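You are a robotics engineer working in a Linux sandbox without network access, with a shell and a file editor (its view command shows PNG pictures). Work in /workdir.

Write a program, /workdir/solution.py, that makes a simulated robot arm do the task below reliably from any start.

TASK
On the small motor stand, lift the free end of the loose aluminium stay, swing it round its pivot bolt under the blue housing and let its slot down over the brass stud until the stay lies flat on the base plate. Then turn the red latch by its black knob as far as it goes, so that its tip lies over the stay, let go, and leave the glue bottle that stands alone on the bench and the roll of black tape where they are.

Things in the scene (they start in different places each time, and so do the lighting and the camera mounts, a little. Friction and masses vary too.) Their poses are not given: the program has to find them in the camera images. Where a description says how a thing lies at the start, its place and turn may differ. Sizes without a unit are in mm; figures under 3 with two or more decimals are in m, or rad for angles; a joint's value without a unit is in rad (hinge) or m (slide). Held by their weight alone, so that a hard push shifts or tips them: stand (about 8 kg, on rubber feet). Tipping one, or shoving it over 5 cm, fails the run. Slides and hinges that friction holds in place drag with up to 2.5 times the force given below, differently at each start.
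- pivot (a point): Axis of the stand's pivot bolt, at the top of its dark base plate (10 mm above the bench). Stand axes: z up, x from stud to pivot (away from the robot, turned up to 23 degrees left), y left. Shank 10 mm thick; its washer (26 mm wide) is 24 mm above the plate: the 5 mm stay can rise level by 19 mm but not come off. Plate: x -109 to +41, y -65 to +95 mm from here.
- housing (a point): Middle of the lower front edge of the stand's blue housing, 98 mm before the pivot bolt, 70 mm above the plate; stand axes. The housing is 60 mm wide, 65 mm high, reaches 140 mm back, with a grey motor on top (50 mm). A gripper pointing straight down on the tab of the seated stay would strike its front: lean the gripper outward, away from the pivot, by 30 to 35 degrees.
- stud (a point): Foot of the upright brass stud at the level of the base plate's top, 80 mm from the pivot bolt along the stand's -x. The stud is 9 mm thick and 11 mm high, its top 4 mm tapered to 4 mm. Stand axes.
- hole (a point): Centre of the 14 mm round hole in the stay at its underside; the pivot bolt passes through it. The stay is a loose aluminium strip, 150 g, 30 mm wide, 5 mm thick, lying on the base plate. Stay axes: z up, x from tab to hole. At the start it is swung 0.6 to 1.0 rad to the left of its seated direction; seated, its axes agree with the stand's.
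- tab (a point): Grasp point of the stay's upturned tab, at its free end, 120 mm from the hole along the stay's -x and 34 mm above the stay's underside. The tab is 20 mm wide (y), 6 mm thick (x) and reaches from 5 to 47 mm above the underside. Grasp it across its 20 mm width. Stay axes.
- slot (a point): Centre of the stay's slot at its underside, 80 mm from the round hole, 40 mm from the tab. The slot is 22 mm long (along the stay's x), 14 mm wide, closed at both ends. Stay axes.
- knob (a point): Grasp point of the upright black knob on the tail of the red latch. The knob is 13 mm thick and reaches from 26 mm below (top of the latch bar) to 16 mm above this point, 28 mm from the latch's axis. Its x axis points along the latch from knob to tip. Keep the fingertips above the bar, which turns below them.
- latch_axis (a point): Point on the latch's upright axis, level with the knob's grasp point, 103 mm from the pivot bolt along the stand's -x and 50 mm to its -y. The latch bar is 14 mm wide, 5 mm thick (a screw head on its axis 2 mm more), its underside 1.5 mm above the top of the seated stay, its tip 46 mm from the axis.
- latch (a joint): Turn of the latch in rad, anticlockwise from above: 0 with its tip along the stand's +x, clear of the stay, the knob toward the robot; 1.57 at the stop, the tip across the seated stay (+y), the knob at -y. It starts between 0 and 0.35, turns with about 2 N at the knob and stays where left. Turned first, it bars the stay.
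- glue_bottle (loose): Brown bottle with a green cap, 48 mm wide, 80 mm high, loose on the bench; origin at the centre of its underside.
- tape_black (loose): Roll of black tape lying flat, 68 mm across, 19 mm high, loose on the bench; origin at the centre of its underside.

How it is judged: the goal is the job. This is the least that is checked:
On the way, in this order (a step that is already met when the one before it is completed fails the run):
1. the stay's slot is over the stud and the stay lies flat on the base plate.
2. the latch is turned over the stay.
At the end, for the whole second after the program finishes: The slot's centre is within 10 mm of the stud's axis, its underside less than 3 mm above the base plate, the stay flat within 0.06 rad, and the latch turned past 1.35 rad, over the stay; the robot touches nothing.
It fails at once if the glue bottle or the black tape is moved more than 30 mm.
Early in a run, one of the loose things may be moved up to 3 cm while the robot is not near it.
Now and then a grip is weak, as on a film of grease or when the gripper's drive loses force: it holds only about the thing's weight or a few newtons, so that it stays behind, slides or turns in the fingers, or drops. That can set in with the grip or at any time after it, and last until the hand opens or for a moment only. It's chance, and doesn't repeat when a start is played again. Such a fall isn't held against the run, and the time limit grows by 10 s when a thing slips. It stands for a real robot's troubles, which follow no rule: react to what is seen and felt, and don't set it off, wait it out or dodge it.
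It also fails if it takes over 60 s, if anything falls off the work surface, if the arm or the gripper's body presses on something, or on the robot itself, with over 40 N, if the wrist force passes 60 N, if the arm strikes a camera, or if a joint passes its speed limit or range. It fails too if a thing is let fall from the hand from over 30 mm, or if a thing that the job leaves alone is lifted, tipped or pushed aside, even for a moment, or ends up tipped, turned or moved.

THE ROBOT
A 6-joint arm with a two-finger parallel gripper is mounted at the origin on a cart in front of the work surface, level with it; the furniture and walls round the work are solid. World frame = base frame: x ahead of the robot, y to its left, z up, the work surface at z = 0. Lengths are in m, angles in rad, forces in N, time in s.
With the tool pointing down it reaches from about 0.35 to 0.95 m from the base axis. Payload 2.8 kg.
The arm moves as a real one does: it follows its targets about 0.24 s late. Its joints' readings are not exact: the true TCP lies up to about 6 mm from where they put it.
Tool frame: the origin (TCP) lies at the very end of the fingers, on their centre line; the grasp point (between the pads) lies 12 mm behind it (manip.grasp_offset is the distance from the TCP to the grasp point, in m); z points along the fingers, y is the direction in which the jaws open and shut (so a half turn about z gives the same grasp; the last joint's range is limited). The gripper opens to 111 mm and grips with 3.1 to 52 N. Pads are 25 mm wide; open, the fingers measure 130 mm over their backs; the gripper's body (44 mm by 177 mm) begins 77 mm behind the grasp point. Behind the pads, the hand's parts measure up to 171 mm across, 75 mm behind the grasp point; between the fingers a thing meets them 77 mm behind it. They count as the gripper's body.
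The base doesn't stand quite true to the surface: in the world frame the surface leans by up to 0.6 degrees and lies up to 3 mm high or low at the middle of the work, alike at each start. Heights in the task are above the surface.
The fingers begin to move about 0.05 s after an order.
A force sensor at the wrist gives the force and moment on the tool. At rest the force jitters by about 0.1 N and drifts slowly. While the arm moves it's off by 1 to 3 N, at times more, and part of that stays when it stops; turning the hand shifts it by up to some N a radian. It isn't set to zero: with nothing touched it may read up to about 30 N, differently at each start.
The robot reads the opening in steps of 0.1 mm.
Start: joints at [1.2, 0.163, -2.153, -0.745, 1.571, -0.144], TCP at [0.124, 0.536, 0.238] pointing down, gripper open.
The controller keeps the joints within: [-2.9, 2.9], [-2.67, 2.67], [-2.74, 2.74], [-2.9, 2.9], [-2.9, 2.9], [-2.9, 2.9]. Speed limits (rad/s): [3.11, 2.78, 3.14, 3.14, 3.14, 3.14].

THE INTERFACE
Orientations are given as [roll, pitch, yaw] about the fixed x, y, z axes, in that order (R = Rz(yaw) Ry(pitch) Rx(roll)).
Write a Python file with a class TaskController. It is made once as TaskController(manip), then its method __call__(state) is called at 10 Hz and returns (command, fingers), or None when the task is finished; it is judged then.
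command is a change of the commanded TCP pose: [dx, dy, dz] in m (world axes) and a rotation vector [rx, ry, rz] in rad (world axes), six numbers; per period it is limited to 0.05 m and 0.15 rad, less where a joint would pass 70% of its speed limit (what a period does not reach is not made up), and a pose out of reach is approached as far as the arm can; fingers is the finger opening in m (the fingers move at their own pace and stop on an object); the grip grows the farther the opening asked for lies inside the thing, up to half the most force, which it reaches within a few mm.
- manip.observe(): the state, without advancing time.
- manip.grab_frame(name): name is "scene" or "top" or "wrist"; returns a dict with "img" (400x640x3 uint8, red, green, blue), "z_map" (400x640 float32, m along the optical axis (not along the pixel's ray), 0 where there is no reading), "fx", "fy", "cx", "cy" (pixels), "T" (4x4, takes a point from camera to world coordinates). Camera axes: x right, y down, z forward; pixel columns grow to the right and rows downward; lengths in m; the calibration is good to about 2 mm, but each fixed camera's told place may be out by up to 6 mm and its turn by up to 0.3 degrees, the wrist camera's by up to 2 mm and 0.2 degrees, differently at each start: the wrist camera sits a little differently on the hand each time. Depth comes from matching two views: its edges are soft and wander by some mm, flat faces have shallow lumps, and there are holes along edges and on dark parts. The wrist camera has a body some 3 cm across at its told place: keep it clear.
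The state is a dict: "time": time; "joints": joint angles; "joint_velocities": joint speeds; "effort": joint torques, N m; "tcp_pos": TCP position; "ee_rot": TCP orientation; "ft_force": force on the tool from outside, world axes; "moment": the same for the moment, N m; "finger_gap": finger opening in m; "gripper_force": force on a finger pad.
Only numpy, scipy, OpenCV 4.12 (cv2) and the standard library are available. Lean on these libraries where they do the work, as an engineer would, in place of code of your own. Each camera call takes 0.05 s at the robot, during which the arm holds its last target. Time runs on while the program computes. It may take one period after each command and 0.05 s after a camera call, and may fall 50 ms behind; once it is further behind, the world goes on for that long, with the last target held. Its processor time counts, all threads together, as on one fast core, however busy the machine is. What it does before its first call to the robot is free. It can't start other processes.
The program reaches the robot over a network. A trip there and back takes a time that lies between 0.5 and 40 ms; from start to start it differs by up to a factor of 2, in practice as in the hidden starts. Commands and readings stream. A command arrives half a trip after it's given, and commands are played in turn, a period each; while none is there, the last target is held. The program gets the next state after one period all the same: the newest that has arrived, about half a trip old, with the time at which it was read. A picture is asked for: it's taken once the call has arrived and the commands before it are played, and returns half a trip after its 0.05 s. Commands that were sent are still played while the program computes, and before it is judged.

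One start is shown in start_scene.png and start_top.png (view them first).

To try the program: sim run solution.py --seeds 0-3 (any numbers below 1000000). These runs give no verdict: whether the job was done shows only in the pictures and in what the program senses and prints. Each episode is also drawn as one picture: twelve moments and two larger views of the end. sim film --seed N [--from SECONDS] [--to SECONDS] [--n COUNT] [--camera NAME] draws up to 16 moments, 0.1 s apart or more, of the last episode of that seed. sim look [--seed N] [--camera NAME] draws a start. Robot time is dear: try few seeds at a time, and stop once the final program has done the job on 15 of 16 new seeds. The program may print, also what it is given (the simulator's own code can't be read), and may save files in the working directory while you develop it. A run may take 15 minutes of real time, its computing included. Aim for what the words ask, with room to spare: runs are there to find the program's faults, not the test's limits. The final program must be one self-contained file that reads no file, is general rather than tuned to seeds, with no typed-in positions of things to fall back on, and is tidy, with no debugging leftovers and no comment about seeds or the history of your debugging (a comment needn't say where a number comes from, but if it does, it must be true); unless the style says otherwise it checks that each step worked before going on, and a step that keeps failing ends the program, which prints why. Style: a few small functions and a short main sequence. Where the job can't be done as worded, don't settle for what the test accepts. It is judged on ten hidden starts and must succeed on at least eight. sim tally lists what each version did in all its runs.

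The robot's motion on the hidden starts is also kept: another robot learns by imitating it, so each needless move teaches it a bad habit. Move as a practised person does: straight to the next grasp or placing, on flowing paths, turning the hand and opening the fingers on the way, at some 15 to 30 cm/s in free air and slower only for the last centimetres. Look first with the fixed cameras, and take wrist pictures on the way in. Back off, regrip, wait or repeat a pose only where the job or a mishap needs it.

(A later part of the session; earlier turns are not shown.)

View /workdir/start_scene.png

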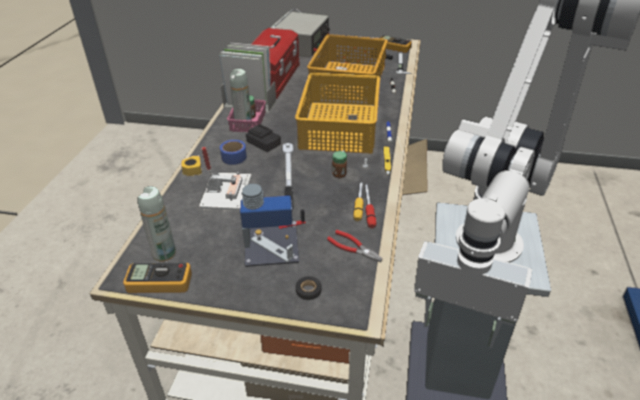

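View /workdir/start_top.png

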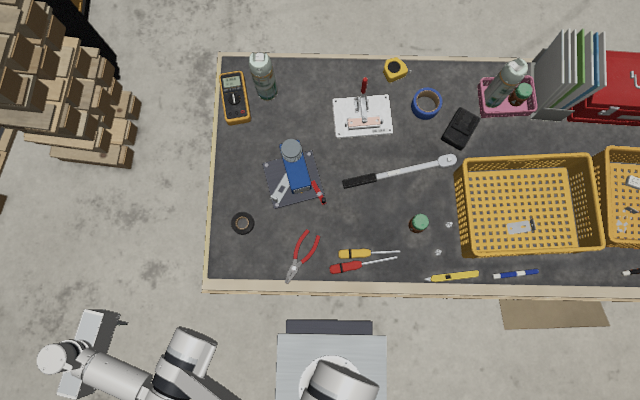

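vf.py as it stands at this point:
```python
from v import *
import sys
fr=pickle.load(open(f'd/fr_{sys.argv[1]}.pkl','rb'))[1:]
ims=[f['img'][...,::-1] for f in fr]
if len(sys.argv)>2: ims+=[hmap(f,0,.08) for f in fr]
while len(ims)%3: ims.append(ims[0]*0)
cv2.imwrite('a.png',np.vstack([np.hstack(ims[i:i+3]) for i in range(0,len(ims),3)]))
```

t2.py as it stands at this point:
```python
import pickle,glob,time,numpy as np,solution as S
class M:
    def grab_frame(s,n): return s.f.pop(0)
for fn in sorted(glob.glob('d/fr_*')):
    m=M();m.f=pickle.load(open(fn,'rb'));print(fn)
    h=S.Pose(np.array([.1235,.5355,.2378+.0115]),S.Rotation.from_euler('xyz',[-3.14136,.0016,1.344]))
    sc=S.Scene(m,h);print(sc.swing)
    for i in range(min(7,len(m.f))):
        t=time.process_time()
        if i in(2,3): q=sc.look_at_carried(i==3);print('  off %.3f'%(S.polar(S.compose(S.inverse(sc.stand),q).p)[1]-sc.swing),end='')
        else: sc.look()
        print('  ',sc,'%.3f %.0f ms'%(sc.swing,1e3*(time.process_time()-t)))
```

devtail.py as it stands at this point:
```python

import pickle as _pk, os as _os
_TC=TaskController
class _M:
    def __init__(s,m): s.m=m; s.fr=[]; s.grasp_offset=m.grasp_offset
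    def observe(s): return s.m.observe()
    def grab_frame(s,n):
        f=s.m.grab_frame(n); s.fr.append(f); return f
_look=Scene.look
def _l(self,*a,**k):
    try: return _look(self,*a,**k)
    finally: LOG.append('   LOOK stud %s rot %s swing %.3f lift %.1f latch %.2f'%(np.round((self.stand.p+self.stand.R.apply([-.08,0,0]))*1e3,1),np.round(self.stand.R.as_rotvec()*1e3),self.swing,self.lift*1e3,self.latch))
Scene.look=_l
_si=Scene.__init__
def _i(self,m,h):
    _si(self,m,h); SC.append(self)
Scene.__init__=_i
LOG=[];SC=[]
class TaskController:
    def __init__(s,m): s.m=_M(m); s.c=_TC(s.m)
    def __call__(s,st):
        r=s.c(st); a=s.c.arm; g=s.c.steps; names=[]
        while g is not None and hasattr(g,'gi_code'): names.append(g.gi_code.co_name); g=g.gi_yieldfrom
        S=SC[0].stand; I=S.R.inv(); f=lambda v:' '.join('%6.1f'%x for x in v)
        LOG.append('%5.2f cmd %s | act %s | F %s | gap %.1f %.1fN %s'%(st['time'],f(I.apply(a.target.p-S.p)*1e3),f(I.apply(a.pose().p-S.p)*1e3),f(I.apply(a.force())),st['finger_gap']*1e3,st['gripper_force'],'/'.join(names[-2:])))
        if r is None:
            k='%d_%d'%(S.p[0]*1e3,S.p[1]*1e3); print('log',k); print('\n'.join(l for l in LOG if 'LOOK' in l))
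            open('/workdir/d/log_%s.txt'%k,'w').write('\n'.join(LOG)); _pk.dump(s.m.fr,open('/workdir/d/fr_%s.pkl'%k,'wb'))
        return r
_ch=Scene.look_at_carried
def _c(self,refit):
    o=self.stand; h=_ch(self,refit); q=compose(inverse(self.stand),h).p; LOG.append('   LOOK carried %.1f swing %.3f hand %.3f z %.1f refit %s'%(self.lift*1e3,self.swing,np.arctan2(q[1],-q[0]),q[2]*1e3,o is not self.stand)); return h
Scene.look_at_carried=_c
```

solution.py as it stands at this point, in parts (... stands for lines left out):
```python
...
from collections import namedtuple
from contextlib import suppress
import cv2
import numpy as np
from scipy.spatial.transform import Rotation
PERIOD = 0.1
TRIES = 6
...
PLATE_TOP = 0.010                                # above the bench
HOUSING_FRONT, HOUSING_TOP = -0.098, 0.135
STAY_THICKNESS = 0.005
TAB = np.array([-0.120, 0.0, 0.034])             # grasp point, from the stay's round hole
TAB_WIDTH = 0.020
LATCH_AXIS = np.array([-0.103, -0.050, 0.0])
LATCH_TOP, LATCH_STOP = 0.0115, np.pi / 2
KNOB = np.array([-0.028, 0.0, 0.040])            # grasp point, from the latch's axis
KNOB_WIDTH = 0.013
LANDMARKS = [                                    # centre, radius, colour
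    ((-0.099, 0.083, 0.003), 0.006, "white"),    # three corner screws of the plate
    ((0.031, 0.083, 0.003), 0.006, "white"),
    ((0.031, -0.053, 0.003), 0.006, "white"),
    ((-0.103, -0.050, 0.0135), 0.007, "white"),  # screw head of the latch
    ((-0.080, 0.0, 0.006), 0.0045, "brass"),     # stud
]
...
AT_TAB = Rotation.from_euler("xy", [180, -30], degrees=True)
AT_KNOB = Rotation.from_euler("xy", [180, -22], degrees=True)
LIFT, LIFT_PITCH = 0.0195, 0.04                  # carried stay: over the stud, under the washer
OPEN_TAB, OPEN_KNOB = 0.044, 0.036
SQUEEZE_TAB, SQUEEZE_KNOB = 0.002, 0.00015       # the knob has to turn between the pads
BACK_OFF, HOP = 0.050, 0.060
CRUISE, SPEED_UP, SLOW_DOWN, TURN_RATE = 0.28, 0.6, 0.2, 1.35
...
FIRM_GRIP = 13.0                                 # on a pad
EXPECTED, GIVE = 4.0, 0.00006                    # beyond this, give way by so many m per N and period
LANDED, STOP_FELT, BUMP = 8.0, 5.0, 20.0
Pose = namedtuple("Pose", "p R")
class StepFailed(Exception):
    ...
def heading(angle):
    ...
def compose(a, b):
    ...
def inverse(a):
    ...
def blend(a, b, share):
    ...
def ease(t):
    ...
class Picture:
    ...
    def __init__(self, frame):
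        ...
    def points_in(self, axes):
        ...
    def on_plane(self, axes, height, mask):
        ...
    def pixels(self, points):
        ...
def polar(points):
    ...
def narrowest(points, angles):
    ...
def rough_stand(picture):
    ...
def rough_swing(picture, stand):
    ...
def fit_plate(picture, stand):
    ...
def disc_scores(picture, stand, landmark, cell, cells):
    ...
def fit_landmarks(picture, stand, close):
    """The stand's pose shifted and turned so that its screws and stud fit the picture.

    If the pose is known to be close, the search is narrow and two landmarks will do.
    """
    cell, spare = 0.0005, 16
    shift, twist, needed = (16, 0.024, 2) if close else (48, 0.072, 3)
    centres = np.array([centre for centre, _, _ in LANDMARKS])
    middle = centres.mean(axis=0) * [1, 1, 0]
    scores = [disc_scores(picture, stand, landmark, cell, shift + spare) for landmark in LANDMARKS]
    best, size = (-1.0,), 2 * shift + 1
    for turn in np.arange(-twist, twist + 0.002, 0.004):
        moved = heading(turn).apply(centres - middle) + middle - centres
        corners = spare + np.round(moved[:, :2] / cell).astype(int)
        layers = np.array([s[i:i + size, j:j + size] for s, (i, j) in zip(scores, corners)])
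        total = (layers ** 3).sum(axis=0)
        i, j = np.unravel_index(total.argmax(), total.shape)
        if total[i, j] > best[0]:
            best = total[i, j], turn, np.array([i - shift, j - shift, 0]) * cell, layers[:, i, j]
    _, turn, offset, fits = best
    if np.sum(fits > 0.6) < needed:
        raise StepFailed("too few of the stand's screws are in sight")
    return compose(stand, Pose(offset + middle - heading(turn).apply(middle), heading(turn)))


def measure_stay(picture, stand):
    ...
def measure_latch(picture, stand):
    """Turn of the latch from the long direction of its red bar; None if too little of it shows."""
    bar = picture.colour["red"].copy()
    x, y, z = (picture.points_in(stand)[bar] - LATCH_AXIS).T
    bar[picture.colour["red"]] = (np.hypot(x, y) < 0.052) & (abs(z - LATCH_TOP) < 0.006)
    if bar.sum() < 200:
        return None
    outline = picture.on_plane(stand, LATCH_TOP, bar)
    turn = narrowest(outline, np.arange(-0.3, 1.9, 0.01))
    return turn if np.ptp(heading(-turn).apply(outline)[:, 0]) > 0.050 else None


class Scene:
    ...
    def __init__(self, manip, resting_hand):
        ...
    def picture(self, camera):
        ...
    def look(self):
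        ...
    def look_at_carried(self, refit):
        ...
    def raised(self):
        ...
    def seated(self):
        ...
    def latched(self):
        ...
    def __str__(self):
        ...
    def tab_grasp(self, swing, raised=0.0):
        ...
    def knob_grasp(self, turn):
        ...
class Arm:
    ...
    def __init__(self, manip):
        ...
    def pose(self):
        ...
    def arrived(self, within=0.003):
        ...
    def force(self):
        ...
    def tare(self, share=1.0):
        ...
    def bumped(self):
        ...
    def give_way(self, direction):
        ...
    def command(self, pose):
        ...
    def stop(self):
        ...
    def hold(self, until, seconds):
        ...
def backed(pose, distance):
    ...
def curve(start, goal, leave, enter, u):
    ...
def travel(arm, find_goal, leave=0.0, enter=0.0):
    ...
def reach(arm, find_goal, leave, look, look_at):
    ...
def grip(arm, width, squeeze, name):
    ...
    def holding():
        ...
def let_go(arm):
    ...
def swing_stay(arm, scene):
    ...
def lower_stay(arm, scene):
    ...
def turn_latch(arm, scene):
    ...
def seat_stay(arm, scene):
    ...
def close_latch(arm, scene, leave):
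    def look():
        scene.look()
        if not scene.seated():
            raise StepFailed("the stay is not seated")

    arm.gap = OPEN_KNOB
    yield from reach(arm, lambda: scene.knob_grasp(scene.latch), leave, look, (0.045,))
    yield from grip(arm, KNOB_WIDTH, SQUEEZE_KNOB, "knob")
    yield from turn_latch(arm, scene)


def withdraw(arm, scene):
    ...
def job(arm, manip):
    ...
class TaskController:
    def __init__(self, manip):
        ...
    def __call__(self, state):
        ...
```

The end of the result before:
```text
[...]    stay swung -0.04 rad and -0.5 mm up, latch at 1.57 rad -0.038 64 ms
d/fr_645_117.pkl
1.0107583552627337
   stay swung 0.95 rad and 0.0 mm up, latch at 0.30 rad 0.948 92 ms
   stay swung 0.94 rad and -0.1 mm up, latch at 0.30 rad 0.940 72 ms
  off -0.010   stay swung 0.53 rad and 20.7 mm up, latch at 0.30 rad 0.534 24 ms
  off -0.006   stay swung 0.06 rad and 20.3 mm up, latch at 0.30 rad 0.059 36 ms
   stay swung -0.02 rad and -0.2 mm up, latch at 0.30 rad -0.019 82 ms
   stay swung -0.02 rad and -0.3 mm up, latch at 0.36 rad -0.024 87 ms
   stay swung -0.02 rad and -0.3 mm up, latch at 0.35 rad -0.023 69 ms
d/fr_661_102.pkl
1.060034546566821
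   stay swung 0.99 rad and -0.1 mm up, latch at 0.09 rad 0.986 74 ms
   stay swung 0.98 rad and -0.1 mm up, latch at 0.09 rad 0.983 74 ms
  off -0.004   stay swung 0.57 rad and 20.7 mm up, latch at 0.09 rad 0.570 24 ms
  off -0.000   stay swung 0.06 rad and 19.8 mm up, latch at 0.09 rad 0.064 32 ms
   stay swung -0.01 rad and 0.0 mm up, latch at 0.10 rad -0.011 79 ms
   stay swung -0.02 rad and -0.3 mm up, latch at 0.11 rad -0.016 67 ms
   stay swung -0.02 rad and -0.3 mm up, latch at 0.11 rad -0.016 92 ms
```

```bash
cd /workdir; python3 vf.py 568_210; OMP_NUM_THREADS=1 python3 -m cProfile -s cumtime t2.py | grep -E "solution|cv2|\{" | head -28
```

View /workdir/a.png

```text
    378/1    0.005    0.000    1.697    1.697 {built-in method builtins.exec}
       14    0.001    0.000    0.853    0.061 solution.py:244(look)
       17    0.251    0.015    0.518    0.030 solution.py:178(fit_landmarks)
    454/6    0.001    0.000    0.497    0.083 {built-in method builtins.__import__}
        1    0.000    0.000    0.429    0.429 solution.py:1(<module>)
    64/26    0.013    0.000    0.331    0.013 {built-in method _imp.exec_dynamic}
       26    0.002    0.000    0.301    0.012 solution.py:241(picture)
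       26    0.180    0.007    0.299    0.012 solution.py:84(__init__)
       85    0.071    0.001    0.224    0.003 solution.py:165(disc_scores)
       20    0.045    0.002    0.158    0.008 solution.py:203(measure_stay)
6213/5588    0.003    0.000    0.151    0.000 {built-in method builtins.hasattr}
        6    0.000    0.000    0.149    0.025 solution.py:259(look_at_carried)
        3    0.002    0.001    0.113    0.038 solution.py:233(__init__)
       85    0.068    0.001    0.068    0.001 {matchTemplate}
       26    0.064    0.002    0.064    0.002 {split}
       52    0.060    0.001    0.060    0.001 solution.py:115(polar)
       17    0.016    0.001    0.059    0.003 solution.py:150(fit_plate)
       80    0.056    0.001    0.056    0.001 {transform}
    64/61    0.044    0.001    0.048    0.001 {built-in method _imp.create_dynamic}
       14    0.017    0.001    0.047    0.003 solution.py:218(measure_latch)
      363    0.045    0.000    0.045    0.000 {built-in method marshal.loads}
       54    0.001    0.000    0.042    0.001 solution.py:100(points_in)
  590/552    0.010    0.000    0.036    0.000 {built-in method builtins.__build_class__}
       40    0.029    0.001    0.034    0.001 solution.py:104(on_plane)
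        3    0.029    0.010    0.029    0.010 {built-in method _pickle.load}
       85    0.029    0.000    0.029    0.000 {remap}
       85    0.024    0.000    0.026    0.000 solution.py:110(pixels)
     1263    0.025    0.000    0.025    0.000 {method 'reduce' of 'numpy.ufunc' objects}
```

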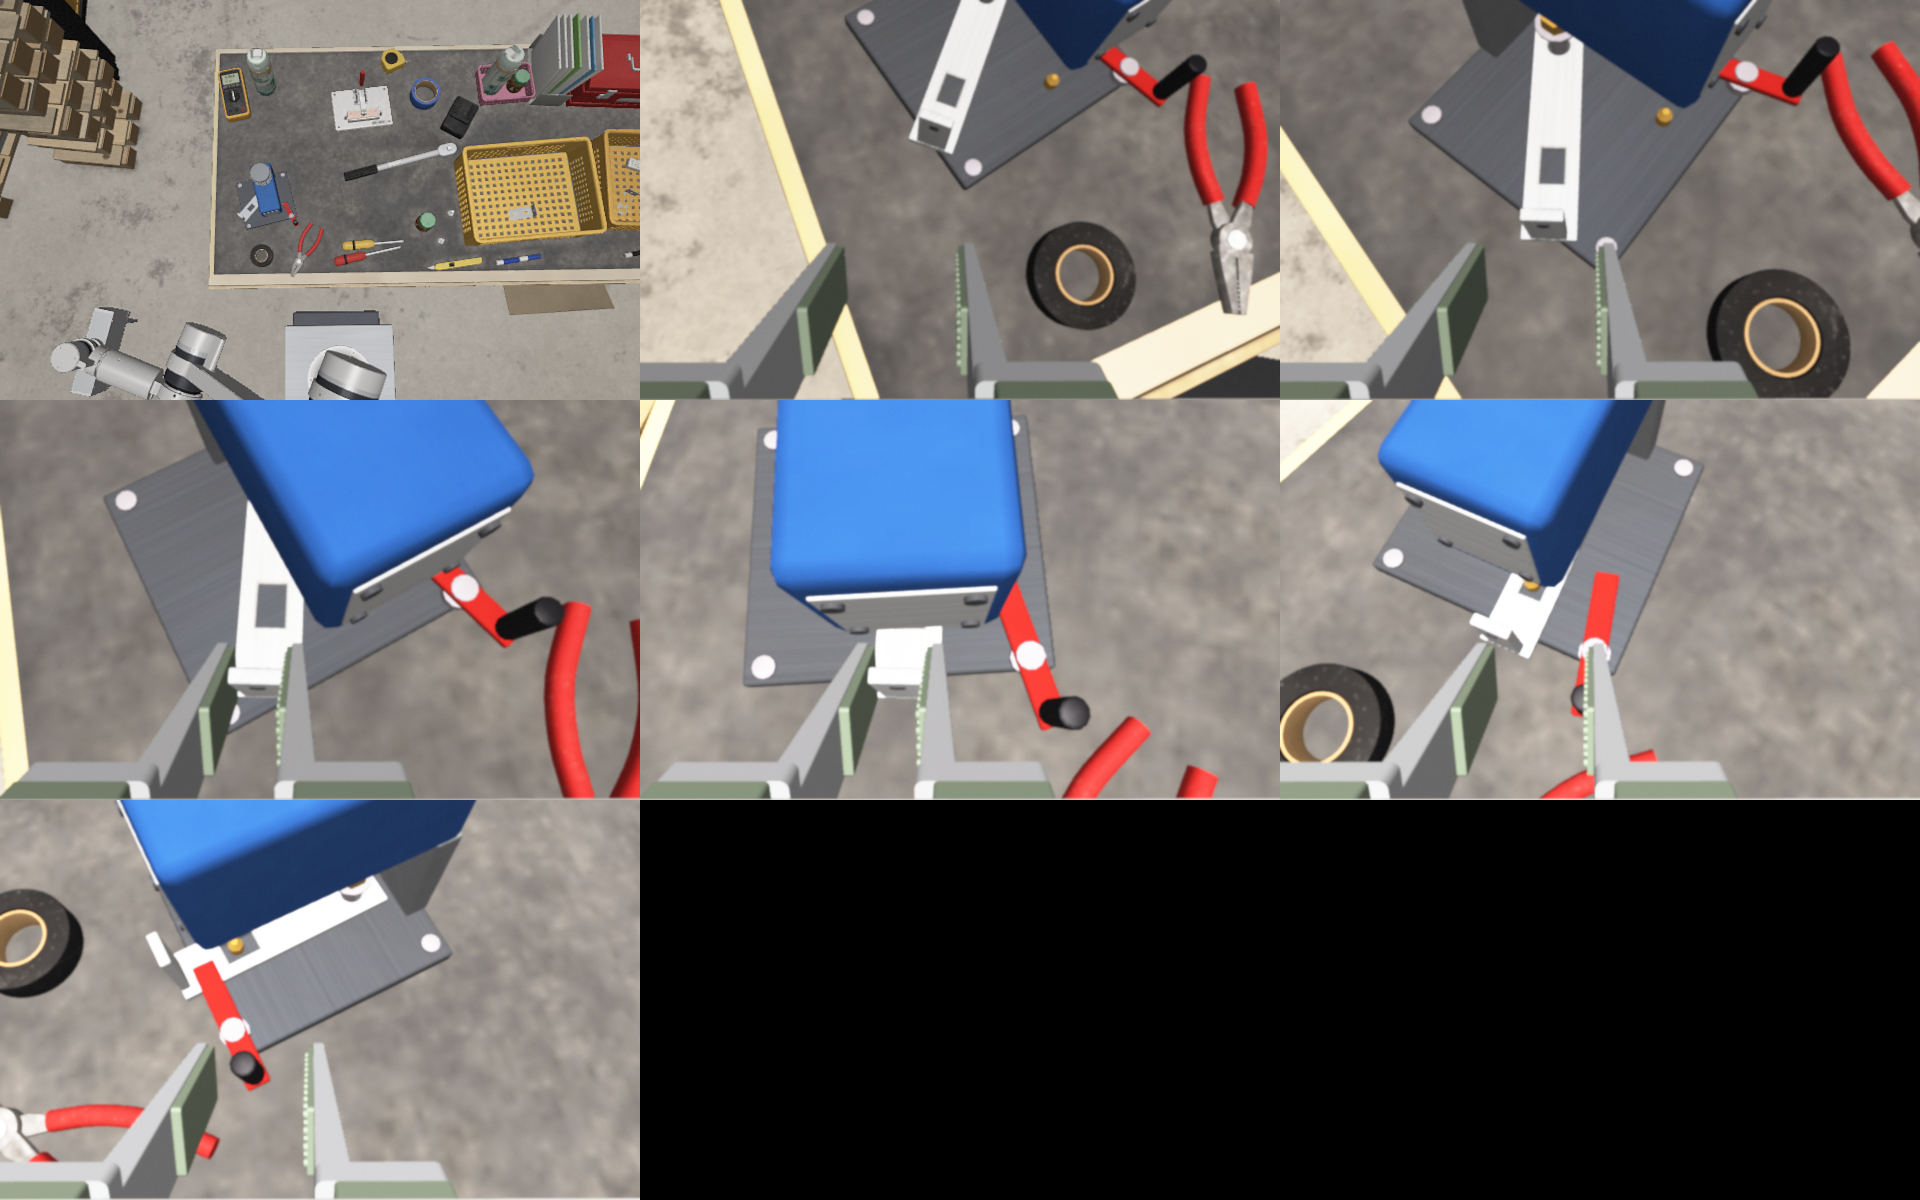

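```bash
cd /workdir; python3 - <<'E'
s=open('solution.py').read()
def rep(a,b):
    global s
    assert a in s,a
    s=s.replace(a,b)
rep('''    turn = narrowest(outline, np.arange(-0.3, 1.9, 0.01))
''','''    turns = np.arange(-0.3, 1.9, 0.01)
    across = (outline - LATCH_AXIS)[:, :2] @ [-np.sin(turns[::5]), np.cos(turns[::5])]
    outline = outline[abs(across[:, np.mean(across ** 2, axis=0).argmin()]) < 0.011]
    turn = narrowest(outline, turns)
''')
rep("np.mean(across ** 2, axis=0).argmin()","np.mean(abs(across), axis=0).argmin()")
rep("cell, shift + spare) for landmark in LANDMARKS]","cell, shift + spare) ** 3 for landmark in LANDMARKS]")
rep("(layers ** 3).sum","layers.sum")
rep("np.sum(fits > 0.6)","np.sum(np.cbrt(fits) > 0.6)")
rep("look, (0.045,))","look, (0.050,))")
open('solution.py','w').write(s)
d=open('devtail.py').read()
d=d.replace("gap %.1f %.1fN %s'%(","gap %.1f %.1fN %s q %.2f %.2f'%(").replace("'/'.join(names[-2:])))","'/'.join(names[-2:]),*st['joints'][2:4]))")
d+='''_fl=fit_landmarks
def fit_landmarks(p,s,close):
    try: return _fl(p,s,close)
    except StepFailed: LOG.append('   LOOK (fit failed close=%s)'%close); raise
'''
open('devtail.py','w').write(d)
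E
OMP_NUM_THREADS=1 python3 t2.py | head -9; rm d/log_* d/fr_*; cat solution.py devtail.py > dev.py && sim run dev.py --seeds 2-4 && for f in d/log_*; do echo $f; grep -E "close_latch|grip|withdraw" $f | tail -n +8 | head -56; done
```

```text
d/fr_568_210.pkl
0.9786203099108293
   stay swung 0.95 rad and -0.1 mm up, latch at 0.00 rad 0.946 56 ms
   stay swung 0.95 rad and -0.2 mm up, latch at 0.00 rad 0.945 53 ms
  off -0.005   stay swung 0.53 rad and 20.0 mm up, latch at 0.00 rad 0.531 23 ms
  off -0.003   stay swung 0.08 rad and 19.0 mm up, latch at 0.00 rad 0.079 35 ms
   stay swung -0.03 rad and -0.1 mm up, latch at 0.26 rad -0.028 53 ms
   stay swung -0.04 rad and -0.5 mm up, latch at 1.57 rad -0.038 58 ms
d/fr_645_117.pkl
seed 2: ran (14.56 s)
  peaks (forces smoothed over 0.04 s; joint_speed as a share of its limit): {'wrist_N': 23.21, 'joint_speed': 0.32}
  printed:
    Done: stay swung -0.03 rad and 0.9 mm up, latch at 1.57 rad.
    log 659_102
       LOOK stud [576.6 104.8  14.8] rot [  1. -21.  24.] swing 0.984 lift 0.0 latch 0.00
       LOOK stud [577.2 105.1  14.7] rot [ -1. -21.  28.] swing 0.991 lift -0.1 latch 0.00
       LOOK carried 20.0 swing 0.577 hand 0.573 z 56.9 refit False
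       LOOK carried 19.0 swing 0.067 hand 0.064 z 55.5 refit True
       LOOK stud [577.2 102.3  15.5] rot [ -1. -13.  24.] swing 0.013 lift -0.2 latch 0.09
       LOOK (fit failed close=False)
       LOOK stud [579.7 100.5  15.2] rot [-2. -6. 20.] swing -0.029 lift 0.9 latch 1.57
seed 3: ran (13.5 s, 0.06 s of it while the program computed)
  peaks (forces smoothed over 0.04 s; joint_speed as a share of its limit): {'wrist_N': 17.78, 'joint_speed': 0.32}
  printed:
    Done: stay swung -0.02 rad and 0.7 mm up, latch at 1.57 rad.
    log 566_209
       LOOK stud [486.1 196.4  15.6] rot [  3. -17. 230.] swing 0.938 lift 0.1 latch 0.00
       LOOK stud [487.2 196.1  15.6] rot [  3. -18. 230.] swing 0.945 lift -0.1 latch 0.00
       LOOK carried 15.5 swing 0.534 hand 0.531 z 56.7 refit False
       LOOK carried 14.7 swing 0.077 hand 0.078 z 55.4 refit True
       LOOK stud [486.7 193.6  16.5] rot [  1. -10. 226.] swing 0.014 lift -0.2 latch 0.25
       LOOK (fit failed close=False)
       LOOK stud [488.5 192.1  16. ] rot [ -7.  -3. 222.] swing -0.016 lift 0.7 latch 1.57
seed 4: ran (13.85 s, 0.1 s of it while the program computed)
  peaks (forces smoothed over 0.04 s; joint_speed as a share of its limit): {'wrist_N': 26.15, 'joint_speed': 0.31}
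  printed:
    Done: stay swung -0.03 rad and 1.2 mm up, latch at 1.57 rad.
    log 646_116
       LOOK stud [566.1 115.   12. ] rot [  0. -22.  30.] swing 0.949 lift -0.1 latch 0.30
       LOOK stud [566.1 115.   12.3] rot [  0. -20.  30.] swing 0.945 lift -0.1 latch 0.30
       LOOK carried 20.2 swing 0.539 hand 0.530 z 56.7 refit False
       LOOK carried 19.6 swing 0.058 hand 0.055 z 55.7 refit True
       LOOK stud [566.  115.6  13.1] rot [ -1. -11.  26.] swing 0.016 lift -0.3 latch 0.30
       LOOK (fit failed close=False)
       LOOK stud [566.5 114.8  12.4] rot [-7. -5. 22.] swing -0.031 lift 1.2 latch 1.57
seed 2 drawn, picture: /workdir/pics/film_16_2.png
seed 3 drawn, picture: /workdir/pics/film_16_3.png
seed 4 drawn, picture: /workdir/pics/film_16_4.png
3 run
d/log_566_209.txt
 7.33 cmd -141.9  -14.4   76.5 | act -121.2    0.1   41.5 | F   -0.1   -0.1   -0.3 | gap 36.0 0.0N close_latch/reach q -2.53 -2.82
 7.43 cmd -145.5  -28.3   80.1 | act -126.1   -0.9   48.1 | F    0.4    0.3   -1.1 | gap 36.0 0.0N close_latch/reach q -2.55 -2.82
 7.53 cmd -144.0  -39.6   73.9 | act -130.8   -4.4   60.6 | F    1.3   -0.1    0.2 | gap 36.0 0.0N close_latch/reach q -2.59 -2.82
 7.63 cmd -140.5  -48.5   64.4 | act -135.8  -11.1   70.3 | F    0.1    0.8    0.3 | gap 36.0 0.0N close_latch/reach q -2.63 -2.81
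 7.82 cmd -137.0  -53.4   56.3 | act -140.8  -29.6   75.6 | F   -0.3   -0.6    0.7 | gap 36.0 0.0N close_latch/reach q -2.67 -2.77
 7.92 cmd -134.1  -55.5   49.7 | act -141.4  -36.5   72.5 | F   -0.1    0.3    0.7 | gap 36.0 0.0N close_latch/reach q -2.67 -2.74
 8.02 cmd -132.1  -56.4   44.7 | act -141.8  -43.2   66.5 | F   -0.2   -0.2    0.7 | gap 36.0 0.0N close_latch/reach q -2.67 -2.71
 8.12 cmd -130.8  -56.6   41.5 | act -140.9  -48.7   60.2 | F    0.1   -0.4    0.3 | gap 36.0 0.0N close_latch/reach q -2.67 -2.67
 8.22 cmd -130.1  -56.9   40.0 | act -138.1  -52.6   54.6 | F   -0.3    0.3   -0.5 | gap 36.0 0.0N close_latch/reach q -2.66 -2.64
 8.32 cmd -130.1  -56.9   40.0 | act -135.3  -54.7   50.1 | F    0.0    0.0    0.0 | gap 36.0 0.0N grip/hold q -2.64 -2.62
 8.42 cmd -130.1  -56.9   40.0 | act -132.0  -55.8   47.6 | F   -0.1   -0.0   -0.6 | gap 35.1 0.0N grip/hold q -2.63 -2.61
 8.52 cmd -130.1  -56.9   40.0 | act -130.2  -56.3   45.5 | F    0.5    0.5   -0.4 | gap 25.6 0.0N grip/hold q -2.63 -2.60
 8.62 cmd -130.1  -56.9   40.0 | act -130.0  -56.6   43.3 | F   -0.8   -3.5    2.8 | gap 15.3 1.9N grip/hold q -2.62 -2.60
 8.72 cmd -129.9  -57.9   40.0 | act -129.8  -56.9   42.3 | F    0.0   -2.2    2.7 | gap 13.2 1.5N close_latch/turn_latch q -2.62 -2.60
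 8.82 cmd -129.3  -59.7   40.0 | act -129.9  -56.8   41.3 | F   -0.3   -2.3    2.9 | gap 12.9 1.7N close_latch/turn_latch q -2.62 -2.60
 8.92 cmd -128.1  -62.4   40.0 | act -129.9  -56.7   40.9 | F   -0.2   -2.3    4.0 | gap 12.9 2.1N close_latch/turn_latch q -2.62 -2.59
 9.02 cmd -126.4  -65.3   40.0 | act -130.3  -56.9   39.3 | F    1.2   -0.8    4.1 | gap 12.9 2.1N close_latch/turn_latch q -2.62 -2.59
 9.12 cmd -124.4  -68.0   40.0 | act -130.8  -57.3   36.8 | F   -0.2    3.2    4.9 | gap 12.9 2.6N close_latch/turn_latch q -2.62 -2.57
 9.22 cmd -122.1  -70.5   40.0 | act -130.2  -59.0   35.6 | F   -3.5    3.9    5.2 | gap 12.9 2.9N close_latch/turn_latch q -2.62 -2.55
 9.32 cmd -119.5  -72.6   40.0 | act -129.1  -61.6   35.3 | F   -5.4    2.9    3.7 | gap 12.9 3.0N close_latch/turn_latch q -2.62 -2.51
 9.42 cmd -116.7  -74.4   40.0 | act -127.9  -64.2   35.2 | F   -5.4    3.5    4.1 | gap 12.9 3.2N close_latch/turn_latch q -2.62 -2.47
 9.52 cmd -113.7  -75.9   40.0 | act -126.0  -66.8   35.1 | F   -6.0    1.6    3.6 | gap 12.9 3.2N close_latch/turn_latch q -2.62 -2.41
 9.62 cmd -110.5  -77.0   40.0 | act -123.6  -69.3   34.9 | F   -6.5    1.0    2.9 | gap 12.9 3.2N close_latch/turn_latch q -2.61 -2.35
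 9.72 cmd -107.4  -77.6   40.0 | act -121.0  -71.5   34.8 | F   -6.2   -0.0    2.1 | gap 12.9 3.2N close_latch/turn_latch q -2.60 -2.28
 9.82 cmd -105.3  -77.9   40.0 | act -118.1  -73.3   34.7 | F   -5.8   -0.1    1.6 | gap 12.9 3.1N close_latch/turn_latch q -2.59 -2.20
 9.92 cmd -103.8  -78.0   40.0 | act -115.0  -74.9   34.8 | F   -5.8   -0.8    0.4 | gap 12.9 3.0N close_latch/turn_latch q -2.58 -2.12
10.02 cmd -102.7  -78.0   40.0 | act -112.2  -76.0   35.1 | F   -5.1   -0.1   -3.4 | gap 12.9 3.0N close_latch/turn_latch q -2.57 -2.05
10.12 cmd -101.7  -78.0   40.0 | act -109.7  -76.5   35.5 | F   -4.7   -0.1   -4.0 | gap 12.9 2.9N close_latch/turn_latch q -2.56 -1.99
10.22 cmd -100.7  -77.9   40.0 | act -107.8  -76.8   35.7 | F   -4.5   -1.3   -3.6 | gap 12.9 2.8N close_latch/turn_latch q -2.55 -1.94
10.32 cmd  -99.8  -77.8   40.0 | act -106.4  -77.0   35.8 | F   -4.6   -2.1   -1.7 | gap 12.9 2.7N close_latch/turn_latch q -2.54 -1.90
10.42 cmd  -98.8  -77.7   40.0 | act -105.1  -77.1   35.8 | F   -4.7   -2.0   -0.7 | gap 12.9 2.6N close_latch/turn_latch q -2.53 -1.87
10.52 cmd  -97.8  -77.5   40.0 | act -104.1  -77.0   35.8 | F   -4.2   -1.9    0.7 | gap 12.9 2.6N close_latch/turn_latch q -2.53 -1.84
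10.62 cmd  -96.9  -77.3   40.0 | act -103.0  -77.0   35.9 | F   -4.1   -2.1   -2.1 | gap 12.9 2.6N close_latch/turn_latch q -2.52 -1.82
10.72 cmd  -95.9  -77.1   40.0 | act -101.7  -76.8   36.7 | F   -2.9    1.6   -6.1 | gap 12.9 2.5N close_latch/turn_latch q -2.52 -1.79
10.82 cmd  -95.0  -76.8   40.0 | act  -99.6  -77.0   38.4 | F   -3.2    3.8   -4.5 | gap 12.9 2.2N close_latch/turn_latch q -2.51 -1.76
10.92 cmd  -94.1  -76.3   40.0 | act  -98.7  -77.2   38.9 | F   -7.9    5.5   -5.5 | gap 13.0 4.4N close_latch/turn_latch q -2.50 -1.74
11.02 cmd  -98.4  -77.1   38.8 | act  -98.4  -77.1   38.8 | F  -13.7    5.5   -0.9 | gap 13.0 7.3N close_latch/turn_latch q -2.50 -1.71
11.22 cmd  -98.7  -78.0   41.1 | act  -95.3  -77.9   40.6 | F    0.6    0.9    0.5 | gap 23.4 0.0N job/withdraw q -2.49 -1.69
11.32 cmd  -99.8  -80.6   48.0 | act  -94.4  -78.1   41.7 | F   -0.5    1.2   -1.0 | gap 33.6 0.0N job/withdraw q -2.49 -1.69
11.42 cmd -101.2  -84.2   57.7 | act  -93.1  -78.6   43.5 | F    0.2    1.0   -0.0 | gap 35.7 0.0N job/withdraw q -2.49 -1.70
11.52 cmd -102.5  -87.4   66.0 | act  -95.9  -77.7   42.7 | F    0.0    1.7   -1.1 | gap 36.0 0.0N job/withdraw q -2.49 -1.70
11.62 cmd -103.5  -90.0   72.8 | act  -98.9  -78.5   44.8 | F    0.3    1.3   -1.2 | gap 36.0 0.0N job/withdraw q -2.50 -1.68
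11.72 cmd -104.3  -92.0   78.2 | act -100.2  -81.6   52.8 | F   -0.3    1.6   -0.8 | gap 36.0 0.0N job/withdraw q -2.51 -1.65
11.82 cmd -104.9  -93.4   82.0 | act -100.0  -85.1   62.8 | F   -0.3    1.1   -1.0 | gap 36.0 0.0N job/withdraw q -2.51 -1.62
11.92 cmd -105.3  -94.3   84.3 | act -100.7  -87.9   70.5 | F    0.7    1.2   -0.1 | gap 36.0 0.0N job/withdraw q -2.51 -1.60
12.02 cmd -105.4  -94.6   85.1 | act -102.2  -90.2   76.1 | F   -0.0    1.0   -0.5 | gap 36.0 0.0N job/withdraw q -2.52 -1.57
d/log_646_116.txt
 7.66 cmd -139.7  -14.3   70.1 | act -121.2   -0.2   37.1 | F    0.1    0.4   -0.7 | gap 36.0 0.0N close_latch/reach q -2.39 -2.61
 7.76 cmd -143.9  -27.2   77.2 | act -125.7   -1.2   43.8 | F    0.2   -0.3   -0.2 | gap 36.0 0.0N close_latch/reach q -2.42 -2.60
 7.86 cmd -144.4  -40.7   77.0 | act -130.4   -5.0   54.5 | F    0.1    0.6    0.3 | gap 36.0 0.0N close_latch/reach q -2.45 -2.59
 7.96 cmd -142.6  -50.2   70.4 | act -135.7  -12.1   65.2 | F   -0.9    1.1    0.2 | gap 36.0 0.0N close_latch/reach q -2.49 -2.57
 8.12 cmd -139.1  -55.4   62.4 | act -140.3  -29.4   76.4 | F   -0.4   -1.0    0.1 | gap 36.0 0.0N close_latch/reach q -2.53 -2.54
 8.22 cmd -135.9  -57.6   55.0 | act -141.1  -37.8   76.7 | F   -0.1   -0.2    0.5 | gap 36.0 0.0N close_latch/reach q -2.54 -2.51
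 8.32 cmd -133.3  -58.4   48.9 | act -140.9  -45.3   72.7 | F   -0.4    0.0    0.1 | gap 36.0 0.0N close_latch/reach q -2.54 -2.47
 8.43 cmd -131.5  -58.5   44.3 | act -141.3  -50.9   66.4 | F   -1.5   -0.3   -0.1 | gap 36.0 0.0N close_latch/reach q -2.54 -2.43
 8.53 cmd -130.3  -58.4   41.4 | act -138.9  -54.6   60.3 | F   -1.3   -0.8   -0.6 | gap 36.0 0.0N close_latch/reach q -2.53 -2.40
 8.62 cmd -129.7  -58.3   40.0 | act -134.7  -56.6   56.1 | F   -0.2   -1.0    0.2 | gap 36.0 0.0N close_latch/reach q -2.51 -2.38
 8.72 cmd -129.7  -58.3   40.0 | act -131.4  -57.5   52.5 | F    0.0    0.0    0.0 | gap 36.0 0.0N grip/hold q -2.50 -2.37
 8.82 cmd -129.7  -58.3   40.0 | act -130.5  -57.6   47.1 | F   -0.1   -0.3   -0.5 | gap 34.6 0.0N grip/hold q -2.49 -2.37
 8.93 cmd -129.7  -58.3   40.0 | act -130.4  -57.6   43.0 | F   -0.2   -0.0   -0.0 | gap 24.6 0.0N grip/hold q -2.49 -2.36
 9.03 cmd -129.5  -59.2   40.0 | act -130.1  -58.0   41.5 | F   -3.3   -7.3    3.9 | gap 15.0 3.6N close_latch/turn_latch q -2.48 -2.36
 9.12 cmd -129.0  -61.1   40.0 | act -129.8  -58.5   41.5 | F   -4.3   -7.7    3.2 | gap 13.2 3.3N close_latch/turn_latch q -2.48 -2.36
 9.22 cmd -127.7  -63.8   40.0 | act -129.6  -58.7   41.1 | F   -0.4   -3.8    3.3 | gap 12.9 1.8N close_latch/turn_latch q -2.48 -2.36
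 9.32 cmd -125.9  -66.6   40.0 | act -129.7  -58.8   39.9 | F    0.5   -2.4    4.1 | gap 12.9 1.9N close_latch/turn_latch q -2.48 -2.35
 9.43 cmd -123.7  -69.2   40.0 | act -130.5  -59.2   37.1 | F   -0.3    2.7    3.9 | gap 12.9 2.2N close_latch/turn_latch q -2.48 -2.34
 9.53 cmd -121.3  -71.5   40.0 | act -130.4  -60.2   35.7 | F   -2.3    5.1    5.9 | gap 12.9 3.3N close_latch/turn_latch q -2.48 -2.32
 9.62 cmd -118.6  -73.5   40.0 | act -129.2  -62.6   35.3 | F   -6.3    4.3    4.9 | gap 13.0 3.6N close_latch/turn_latch q -2.48 -2.29
 9.72 cmd -115.7  -75.2   40.0 | act -127.5  -65.3   35.0 | F   -8.1    3.7    3.7 | gap 13.0 3.7N close_latch/turn_latch q -2.48 -2.25
 9.82 cmd -112.6  -76.5   40.0 | act -125.4  -67.8   34.8 | F   -8.4    2.0    3.1 | gap 13.0 3.6N close_latch/turn_latch q -2.47 -2.20
 9.93 cmd -109.4  -77.4   40.0 | act -122.9  -70.1   34.7 | F   -8.4    1.5    2.8 | gap 13.0 3.6N close_latch/turn_latch q -2.47 -2.14
10.03 cmd -106.7  -77.9   40.0 | act -120.2  -72.1   34.6 | F   -9.4    0.2    2.5 | gap 13.0 3.5N close_latch/turn_latch q -2.46 -2.08
10.12 cmd -104.8  -78.1   40.0 | act -117.2  -73.8   34.5 | F   -8.8   -0.1    2.1 | gap 13.0 3.5N close_latch/turn_latch q -2.45 -2.02
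10.22 cmd -103.5  -78.1   40.0 | act -114.3  -75.2   34.6 | F   -8.2   -0.3    0.2 | gap 12.9 3.4N close_latch/turn_latch q -2.43 -1.95
10.32 cmd -102.5  -78.1   40.0 | act -111.7  -76.2   34.8 | F   -8.3   -1.9   -2.8 | gap 12.9 3.4N close_latch/turn_latch q -2.42 -1.89
10.43 cmd -101.6  -78.0   40.0 | act -109.6  -76.7   34.9 | F   -8.1   -2.1   -2.9 | gap 12.9 3.3N close_latch/turn_latch q -2.41 -1.85
10.53 cmd -100.6  -78.0   40.0 | act -108.0  -77.0   35.0 | F   -7.9   -2.5   -2.3 | gap 12.9 3.2N close_latch/turn_latch q -2.40 -1.81
10.62 cmd  -99.6  -77.9   40.0 | act -106.7  -77.1   35.0 | F   -7.6   -3.6   -0.7 | gap 12.9 3.1N close_latch/turn_latch q -2.40 -1.78
10.72 cmd  -98.6  -77.7   40.0 | act -105.5  -77.1   35.0 | F   -7.7   -3.6   -0.3 | gap 12.9 3.1N close_latch/turn_latch q -2.39 -1.75
10.82 cmd  -97.7  -77.5   40.0 | act -104.5  -77.1   35.0 | F   -7.0   -4.0    0.4 | gap 12.9 3.0N close_latch/turn_latch q -2.38 -1.73
10.93 cmd  -96.7  -77.3   40.0 | act -103.5  -77.0   35.0 | F   -6.9   -3.5    0.5 | gap 12.9 3.0N close_latch/turn_latch q -2.38 -1.71
11.03 cmd  -95.8  -77.1   40.0 | act -102.5  -76.9   35.0 | F   -6.8   -4.1    1.3 | gap 12.9 3.0N close_latch/turn_latch q -2.37 -1.69
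11.12 cmd  -94.8  -76.8   40.0 | act -101.5  -76.8   35.0 | F   -7.0   -3.9    1.3 | gap 12.9 3.0N close_latch/turn_latch q -2.36 -1.66
11.22 cmd  -93.9  -76.5   40.0 | act -100.7  -76.7   34.9 | F  -11.7   -4.7    4.5 | gap 13.0 4.7N close_latch/turn_latch q -2.36 -1.64
11.32 cmd -100.4  -76.6   34.7 | act -100.4  -76.6   34.7 | F  -19.5   -6.3   11.0 | gap 13.0 8.1N close_latch/turn_latch q -2.35 -1.62
11.53 cmd -100.7  -77.5   37.1 | act  -97.9  -76.3   35.9 | F   -0.4   -1.6   -0.6 | gap 24.4 0.0N job/withdraw q -2.34 -1.59
11.62 cmd -101.6  -80.1   43.9 | act  -97.3  -76.5   36.6 | F   -0.1   -1.9   -0.8 | gap 34.1 0.0N job/withdraw q -2.34 -1.60
11.72 cmd -103.0  -83.7   53.6 | act  -96.2  -76.7   38.3 | F    0.8   -1.8    0.2 | gap 35.7 0.0N job/withdraw q -2.35 -1.61
11.82 cmd -104.2  -86.9   62.0 | act  -99.2  -76.6   37.3 | F   -0.1   -1.6   -0.7 | gap 36.0 0.0N job/withdraw q -2.35 -1.61
11.93 cmd -105.1  -89.5   68.8 | act -101.2  -78.5   40.9 | F   -0.5   -1.8   -0.1 | gap 36.0 0.0N job/withdraw q -2.36 -1.60
12.03 cmd -105.9  -91.5   74.2 | act -102.2  -81.8   49.6 | F    0.0   -2.0   -0.0 | gap 36.0 0.0N job/withdraw q -2.36 -1.57
12.12 cmd -106.4  -92.9   78.0 | act -102.2  -85.2   59.9 | F   -0.2   -1.5   -0.1 | gap 36.0 0.0N job/withdraw q -2.37 -1.54
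12.22 cmd -106.7  -93.8   80.3 | act -102.9  -88.0   67.8 | F   -0.1   -1.7   -0.5 | gap 36.0 0.0N job/withdraw q -2.37 -1.52
12.32 cmd -106.8  -94.1   81.1 | act -104.2  -90.1   73.0 | F    0.0   -1.3    0.7 | gap 36.0 0.0N job/withdraw q -2.38 -1.50
d/log_659_102.txt
 7.88 cmd -141.6  -14.1   72.9 | act -120.7   -0.0   37.7 | F    0.2   -0.3   -0.7 | gap 36.0 0.0N close_latch/reach q -2.38 -2.55
 7.97 cmd -145.4  -27.3   78.3 | act -125.5   -1.2   43.3 | F   -0.1    0.0   -0.3 | gap 36.0 0.0N close_latch/reach q -2.40 -2.54
 8.07 cmd -144.2  -39.2   73.5 | act -130.4   -4.2   54.3 | F   -0.4    0.6    0.9 | gap 36.0 0.0N close_latch/reach q -2.44 -2.53
 8.18 cmd -140.6  -46.4   64.7 | act -135.0  -10.3   66.0 | F   -0.1    0.0    0.3 | gap 36.0 0.0N close_latch/reach q -2.47 -2.50
 8.36 cmd -137.4  -50.0   56.5 | act -139.5  -28.4   75.9 | F   -0.3   -0.3    0.4 | gap 36.0 0.0N close_latch/reach q -2.51 -2.45
 8.46 cmd -134.7  -51.6   49.7 | act -140.6  -35.4   73.6 | F    1.3   -0.4    0.1 | gap 36.0 0.0N close_latch/reach q -2.51 -2.42
 8.56 cmd -132.7  -52.2   44.7 | act -142.3  -41.2   66.7 | F    0.1   -0.1   -0.6 | gap 36.0 0.0N close_latch/reach q -2.51 -2.40
 8.66 cmd -131.5  -52.4   41.5 | act -140.7  -45.8   61.0 | F    0.3    0.1   -0.4 | gap 36.0 0.0N close_latch/reach q -2.51 -2.37
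 8.76 cmd -130.9  -52.5   40.0 | act -136.1  -49.0   57.5 | F    0.5   -0.2   -0.2 | gap 36.0 0.0N close_latch/reach q -2.49 -2.36
 8.86 cmd -130.9  -52.5   40.0 | act -133.5  -50.6   52.1 | F    0.0    0.0    0.0 | gap 36.0 0.0N grip/hold q -2.48 -2.35
 8.96 cmd -130.9  -52.5   40.0 | act -132.6  -51.3   46.2 | F   -0.2    0.2   -0.9 | gap 35.5 0.0N grip/hold q -2.47 -2.34
 9.06 cmd -130.9  -52.5   40.0 | act -132.1  -51.6   42.4 | F    0.1    0.0   -0.2 | gap 26.5 0.0N grip/hold q -2.46 -2.34
 9.16 cmd -130.9  -52.5   40.0 | act -131.5  -51.9   41.2 | F   -0.8   -2.4    0.4 | gap 15.8 1.5N grip/hold q -2.46 -2.34
 9.26 cmd -130.9  -53.5   40.0 | act -131.2  -52.5   41.1 | F   -5.6   -6.7    2.4 | gap 13.3 3.2N close_latch/turn_latch q -2.46 -2.34
 9.36 cmd -130.7  -55.5   40.0 | act -131.0  -52.7   41.1 | F   -4.3   -5.6    2.0 | gap 13.0 2.7N close_latch/turn_latch q -2.46 -2.34
 9.46 cmd -130.0  -58.3   40.0 | act -130.9  -52.8   41.1 | F   -3.3   -3.2    1.2 | gap 12.9 1.9N close_latch/turn_latch q -2.46 -2.34
 9.56 cmd -128.8  -61.5   40.0 | act -130.8  -52.9   40.7 | F   -1.3   -2.2    3.3 | gap 12.9 1.9N close_latch/turn_latch q -2.46 -2.34
 9.66 cmd -127.2  -64.4   40.0 | act -130.7  -53.2   39.5 | F    0.4    3.3    4.4 | gap 12.9 2.2N close_latch/turn_latch q -2.46 -2.33
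 9.76 cmd -125.3  -67.2   40.0 | act -131.0  -54.5   37.1 | F   -1.5    5.5    4.9 | gap 12.9 2.9N close_latch/turn_latch q -2.46 -2.32
 9.86 cmd -123.1  -69.7   40.0 | act -130.7  -56.9   35.7 | F   -3.0    5.8    5.0 | gap 12.9 3.2N close_latch/turn_latch q -2.46 -2.30
 9.96 cmd -120.6  -72.0   40.0 | act -129.9  -59.8   35.4 | F   -4.5    4.6    5.3 | gap 12.9 3.3N close_latch/turn_latch q -2.46 -2.27
10.06 cmd -117.9  -73.9   40.0 | act -128.8  -62.6   35.3 | F   -5.7    4.9    5.7 | gap 12.9 3.4N close_latch/turn_latch q -2.46 -2.24
10.16 cmd -114.9  -75.5   40.0 | act -127.1  -65.4   35.0 | F   -6.8    4.3    4.2 | gap 12.9 3.5N close_latch/turn_latch q -2.45 -2.19
10.26 cmd -111.8  -76.7   40.0 | act -125.0  -68.0   34.7 | F   -7.3    2.7    3.6 | gap 12.9 3.5N close_latch/turn_latch q -2.45 -2.14
10.36 cmd -108.5  -77.5   40.0 | act -122.5  -70.2   34.5 | F   -7.4    1.8    3.0 | gap 12.9 3.4N close_latch/turn_latch q -2.44 -2.09
10.46 cmd -106.1  -77.9   40.0 | act -119.8  -72.2   34.3 | F   -7.8    1.7    2.6 | gap 12.9 3.4N close_latch/turn_latch q -2.43 -2.03
10.56 cmd -104.4  -78.0   40.0 | act -116.9  -73.9   34.2 | F   -7.5    0.7    1.7 | gap 12.9 3.3N close_latch/turn_latch q -2.42 -1.96
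10.66 cmd -103.2  -78.0   40.0 | act -113.9  -75.3   34.3 | F   -6.6    0.5   -0.7 | gap 12.9 3.2N close_latch/turn_latch q -2.40 -1.90
10.76 cmd -102.2  -78.0   40.0 | act -111.3  -76.2   34.5 | F   -6.5   -0.3   -2.4 | gap 12.9 3.1N close_latch/turn_latch q -2.39 -1.84
10.86 cmd -101.3  -78.0   40.0 | act -109.3  -76.8   34.7 | F   -6.9   -1.3   -1.7 | gap 12.9 3.0N close_latch/turn_latch q -2.38 -1.79
10.96 cmd -100.3  -77.9   40.0 | act -107.7  -77.0   34.8 | F   -6.1   -1.9   -0.8 | gap 12.9 2.9N close_latch/turn_latch q -2.37 -1.76
11.06 cmd  -99.3  -77.8   40.0 | act -106.4  -77.1   34.8 | F   -6.3   -1.7    0.2 | gap 12.9 2.9N close_latch/turn_latch q -2.36 -1.73
11.16 cmd  -98.3  -77.6   40.0 | act -105.3  -77.0   34.8 | F   -6.0   -1.3    0.9 | gap 12.9 2.9N close_latch/turn_latch q -2.36 -1.70
11.26 cmd  -97.4  -77.4   40.0 | act -104.2  -77.0   34.8 | F   -5.9   -1.7    1.1 | gap 12.9 2.8N close_latch/turn_latch q -2.35 -1.68
11.36 cmd  -96.4  -77.2   40.0 | act -103.2  -76.9   34.8 | F   -6.2   -2.4    0.9 | gap 12.9 2.8N close_latch/turn_latch q -2.35 -1.66
11.46 cmd  -95.5  -76.9   40.0 | act -102.3  -76.8   34.8 | F   -5.9   -2.0    1.3 | gap 12.9 2.8N close_latch/turn_latch q -2.34 -1.64
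11.56 cmd  -94.5  -76.7   40.0 | act -101.3  -76.8   34.8 | F   -5.7   -2.3    1.0 | gap 12.9 2.8N close_latch/turn_latch q -2.33 -1.61
11.66 cmd  -93.6  -76.3   40.0 | act -100.3  -76.8   34.8 | F   -5.5   -2.3    0.9 | gap 12.9 2.8N close_latch/turn_latch q -2.33 -1.59
11.76 cmd  -92.7  -76.0   40.0 | act  -99.4  -76.8   34.8 | F   -4.9   -1.6    1.5 | gap 12.9 2.8N close_latch/turn_latch q -2.32 -1.57
11.86 cmd  -91.8  -75.6   40.0 | act  -98.4  -76.9   34.8 | F   -5.3   -2.2    1.1 | gap 12.9 2.8N close_latch/turn_latch q -2.31 -1.55
11.96 cmd  -98.0  -76.9   34.5 | act  -98.0  -76.9   34.5 | F  -14.6   -2.7    9.4 | gap 13.0 7.0N close_latch/turn_latch q -2.31 -1.53
12.26 cmd  -98.3  -77.8   36.9 | act  -95.2  -76.9   36.2 | F    1.1    0.2   -1.0 | gap 33.2 0.0N job/withdraw q -2.30 -1.50
12.36 cmd  -99.2  -80.4   43.7 | act  -93.4  -77.4   38.3 | F    1.6    0.5    0.2 | gap 35.6 0.0N job/withdraw q -2.30 -1.51
12.46 cmd -100.3  -84.1   53.4 | act  -95.4  -76.9   37.3 | F    1.2    0.1   -0.2 | gap 36.0 0.0N job/withdraw q -2.30 -1.52
12.56 cmd -101.4  -87.3   61.8 | act  -97.6  -76.3   36.3 | F    1.0    0.7   -0.9 | gap 36.0 0.0N job/withdraw q -2.31 -1.52
12.66 cmd -102.2  -90.0   68.6 | act  -99.2  -77.7   39.0 | F    1.3    0.1   -0.5 | gap 36.0 0.0N job/withdraw q -2.31 -1.51
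12.76 cmd -102.8  -92.0   74.0 | act -100.0  -80.9   47.2 | F    1.2    0.3   -0.2 | gap 36.0 0.0N job/withdraw q -2.32 -1.48
12.86 cmd -103.3  -93.5   77.8 | act  -99.6  -84.7   57.9 | F    1.2    1.3    0.2 | gap 36.0 0.0N job/withdraw q -2.32 -1.46
12.96 cmd -103.6  -94.4   80.1 | act -100.1  -87.8   66.4 | F    1.5    0.4    0.1 | gap 36.0 0.0N job/withdraw q -2.32 -1.43
13.06 cmd -103.7  -94.7   80.9 | act -101.1  -90.3   71.9 | F    1.4    0.3   -0.3 | gap 36.0 0.0N job/withdraw q -2.33 -1.41
```

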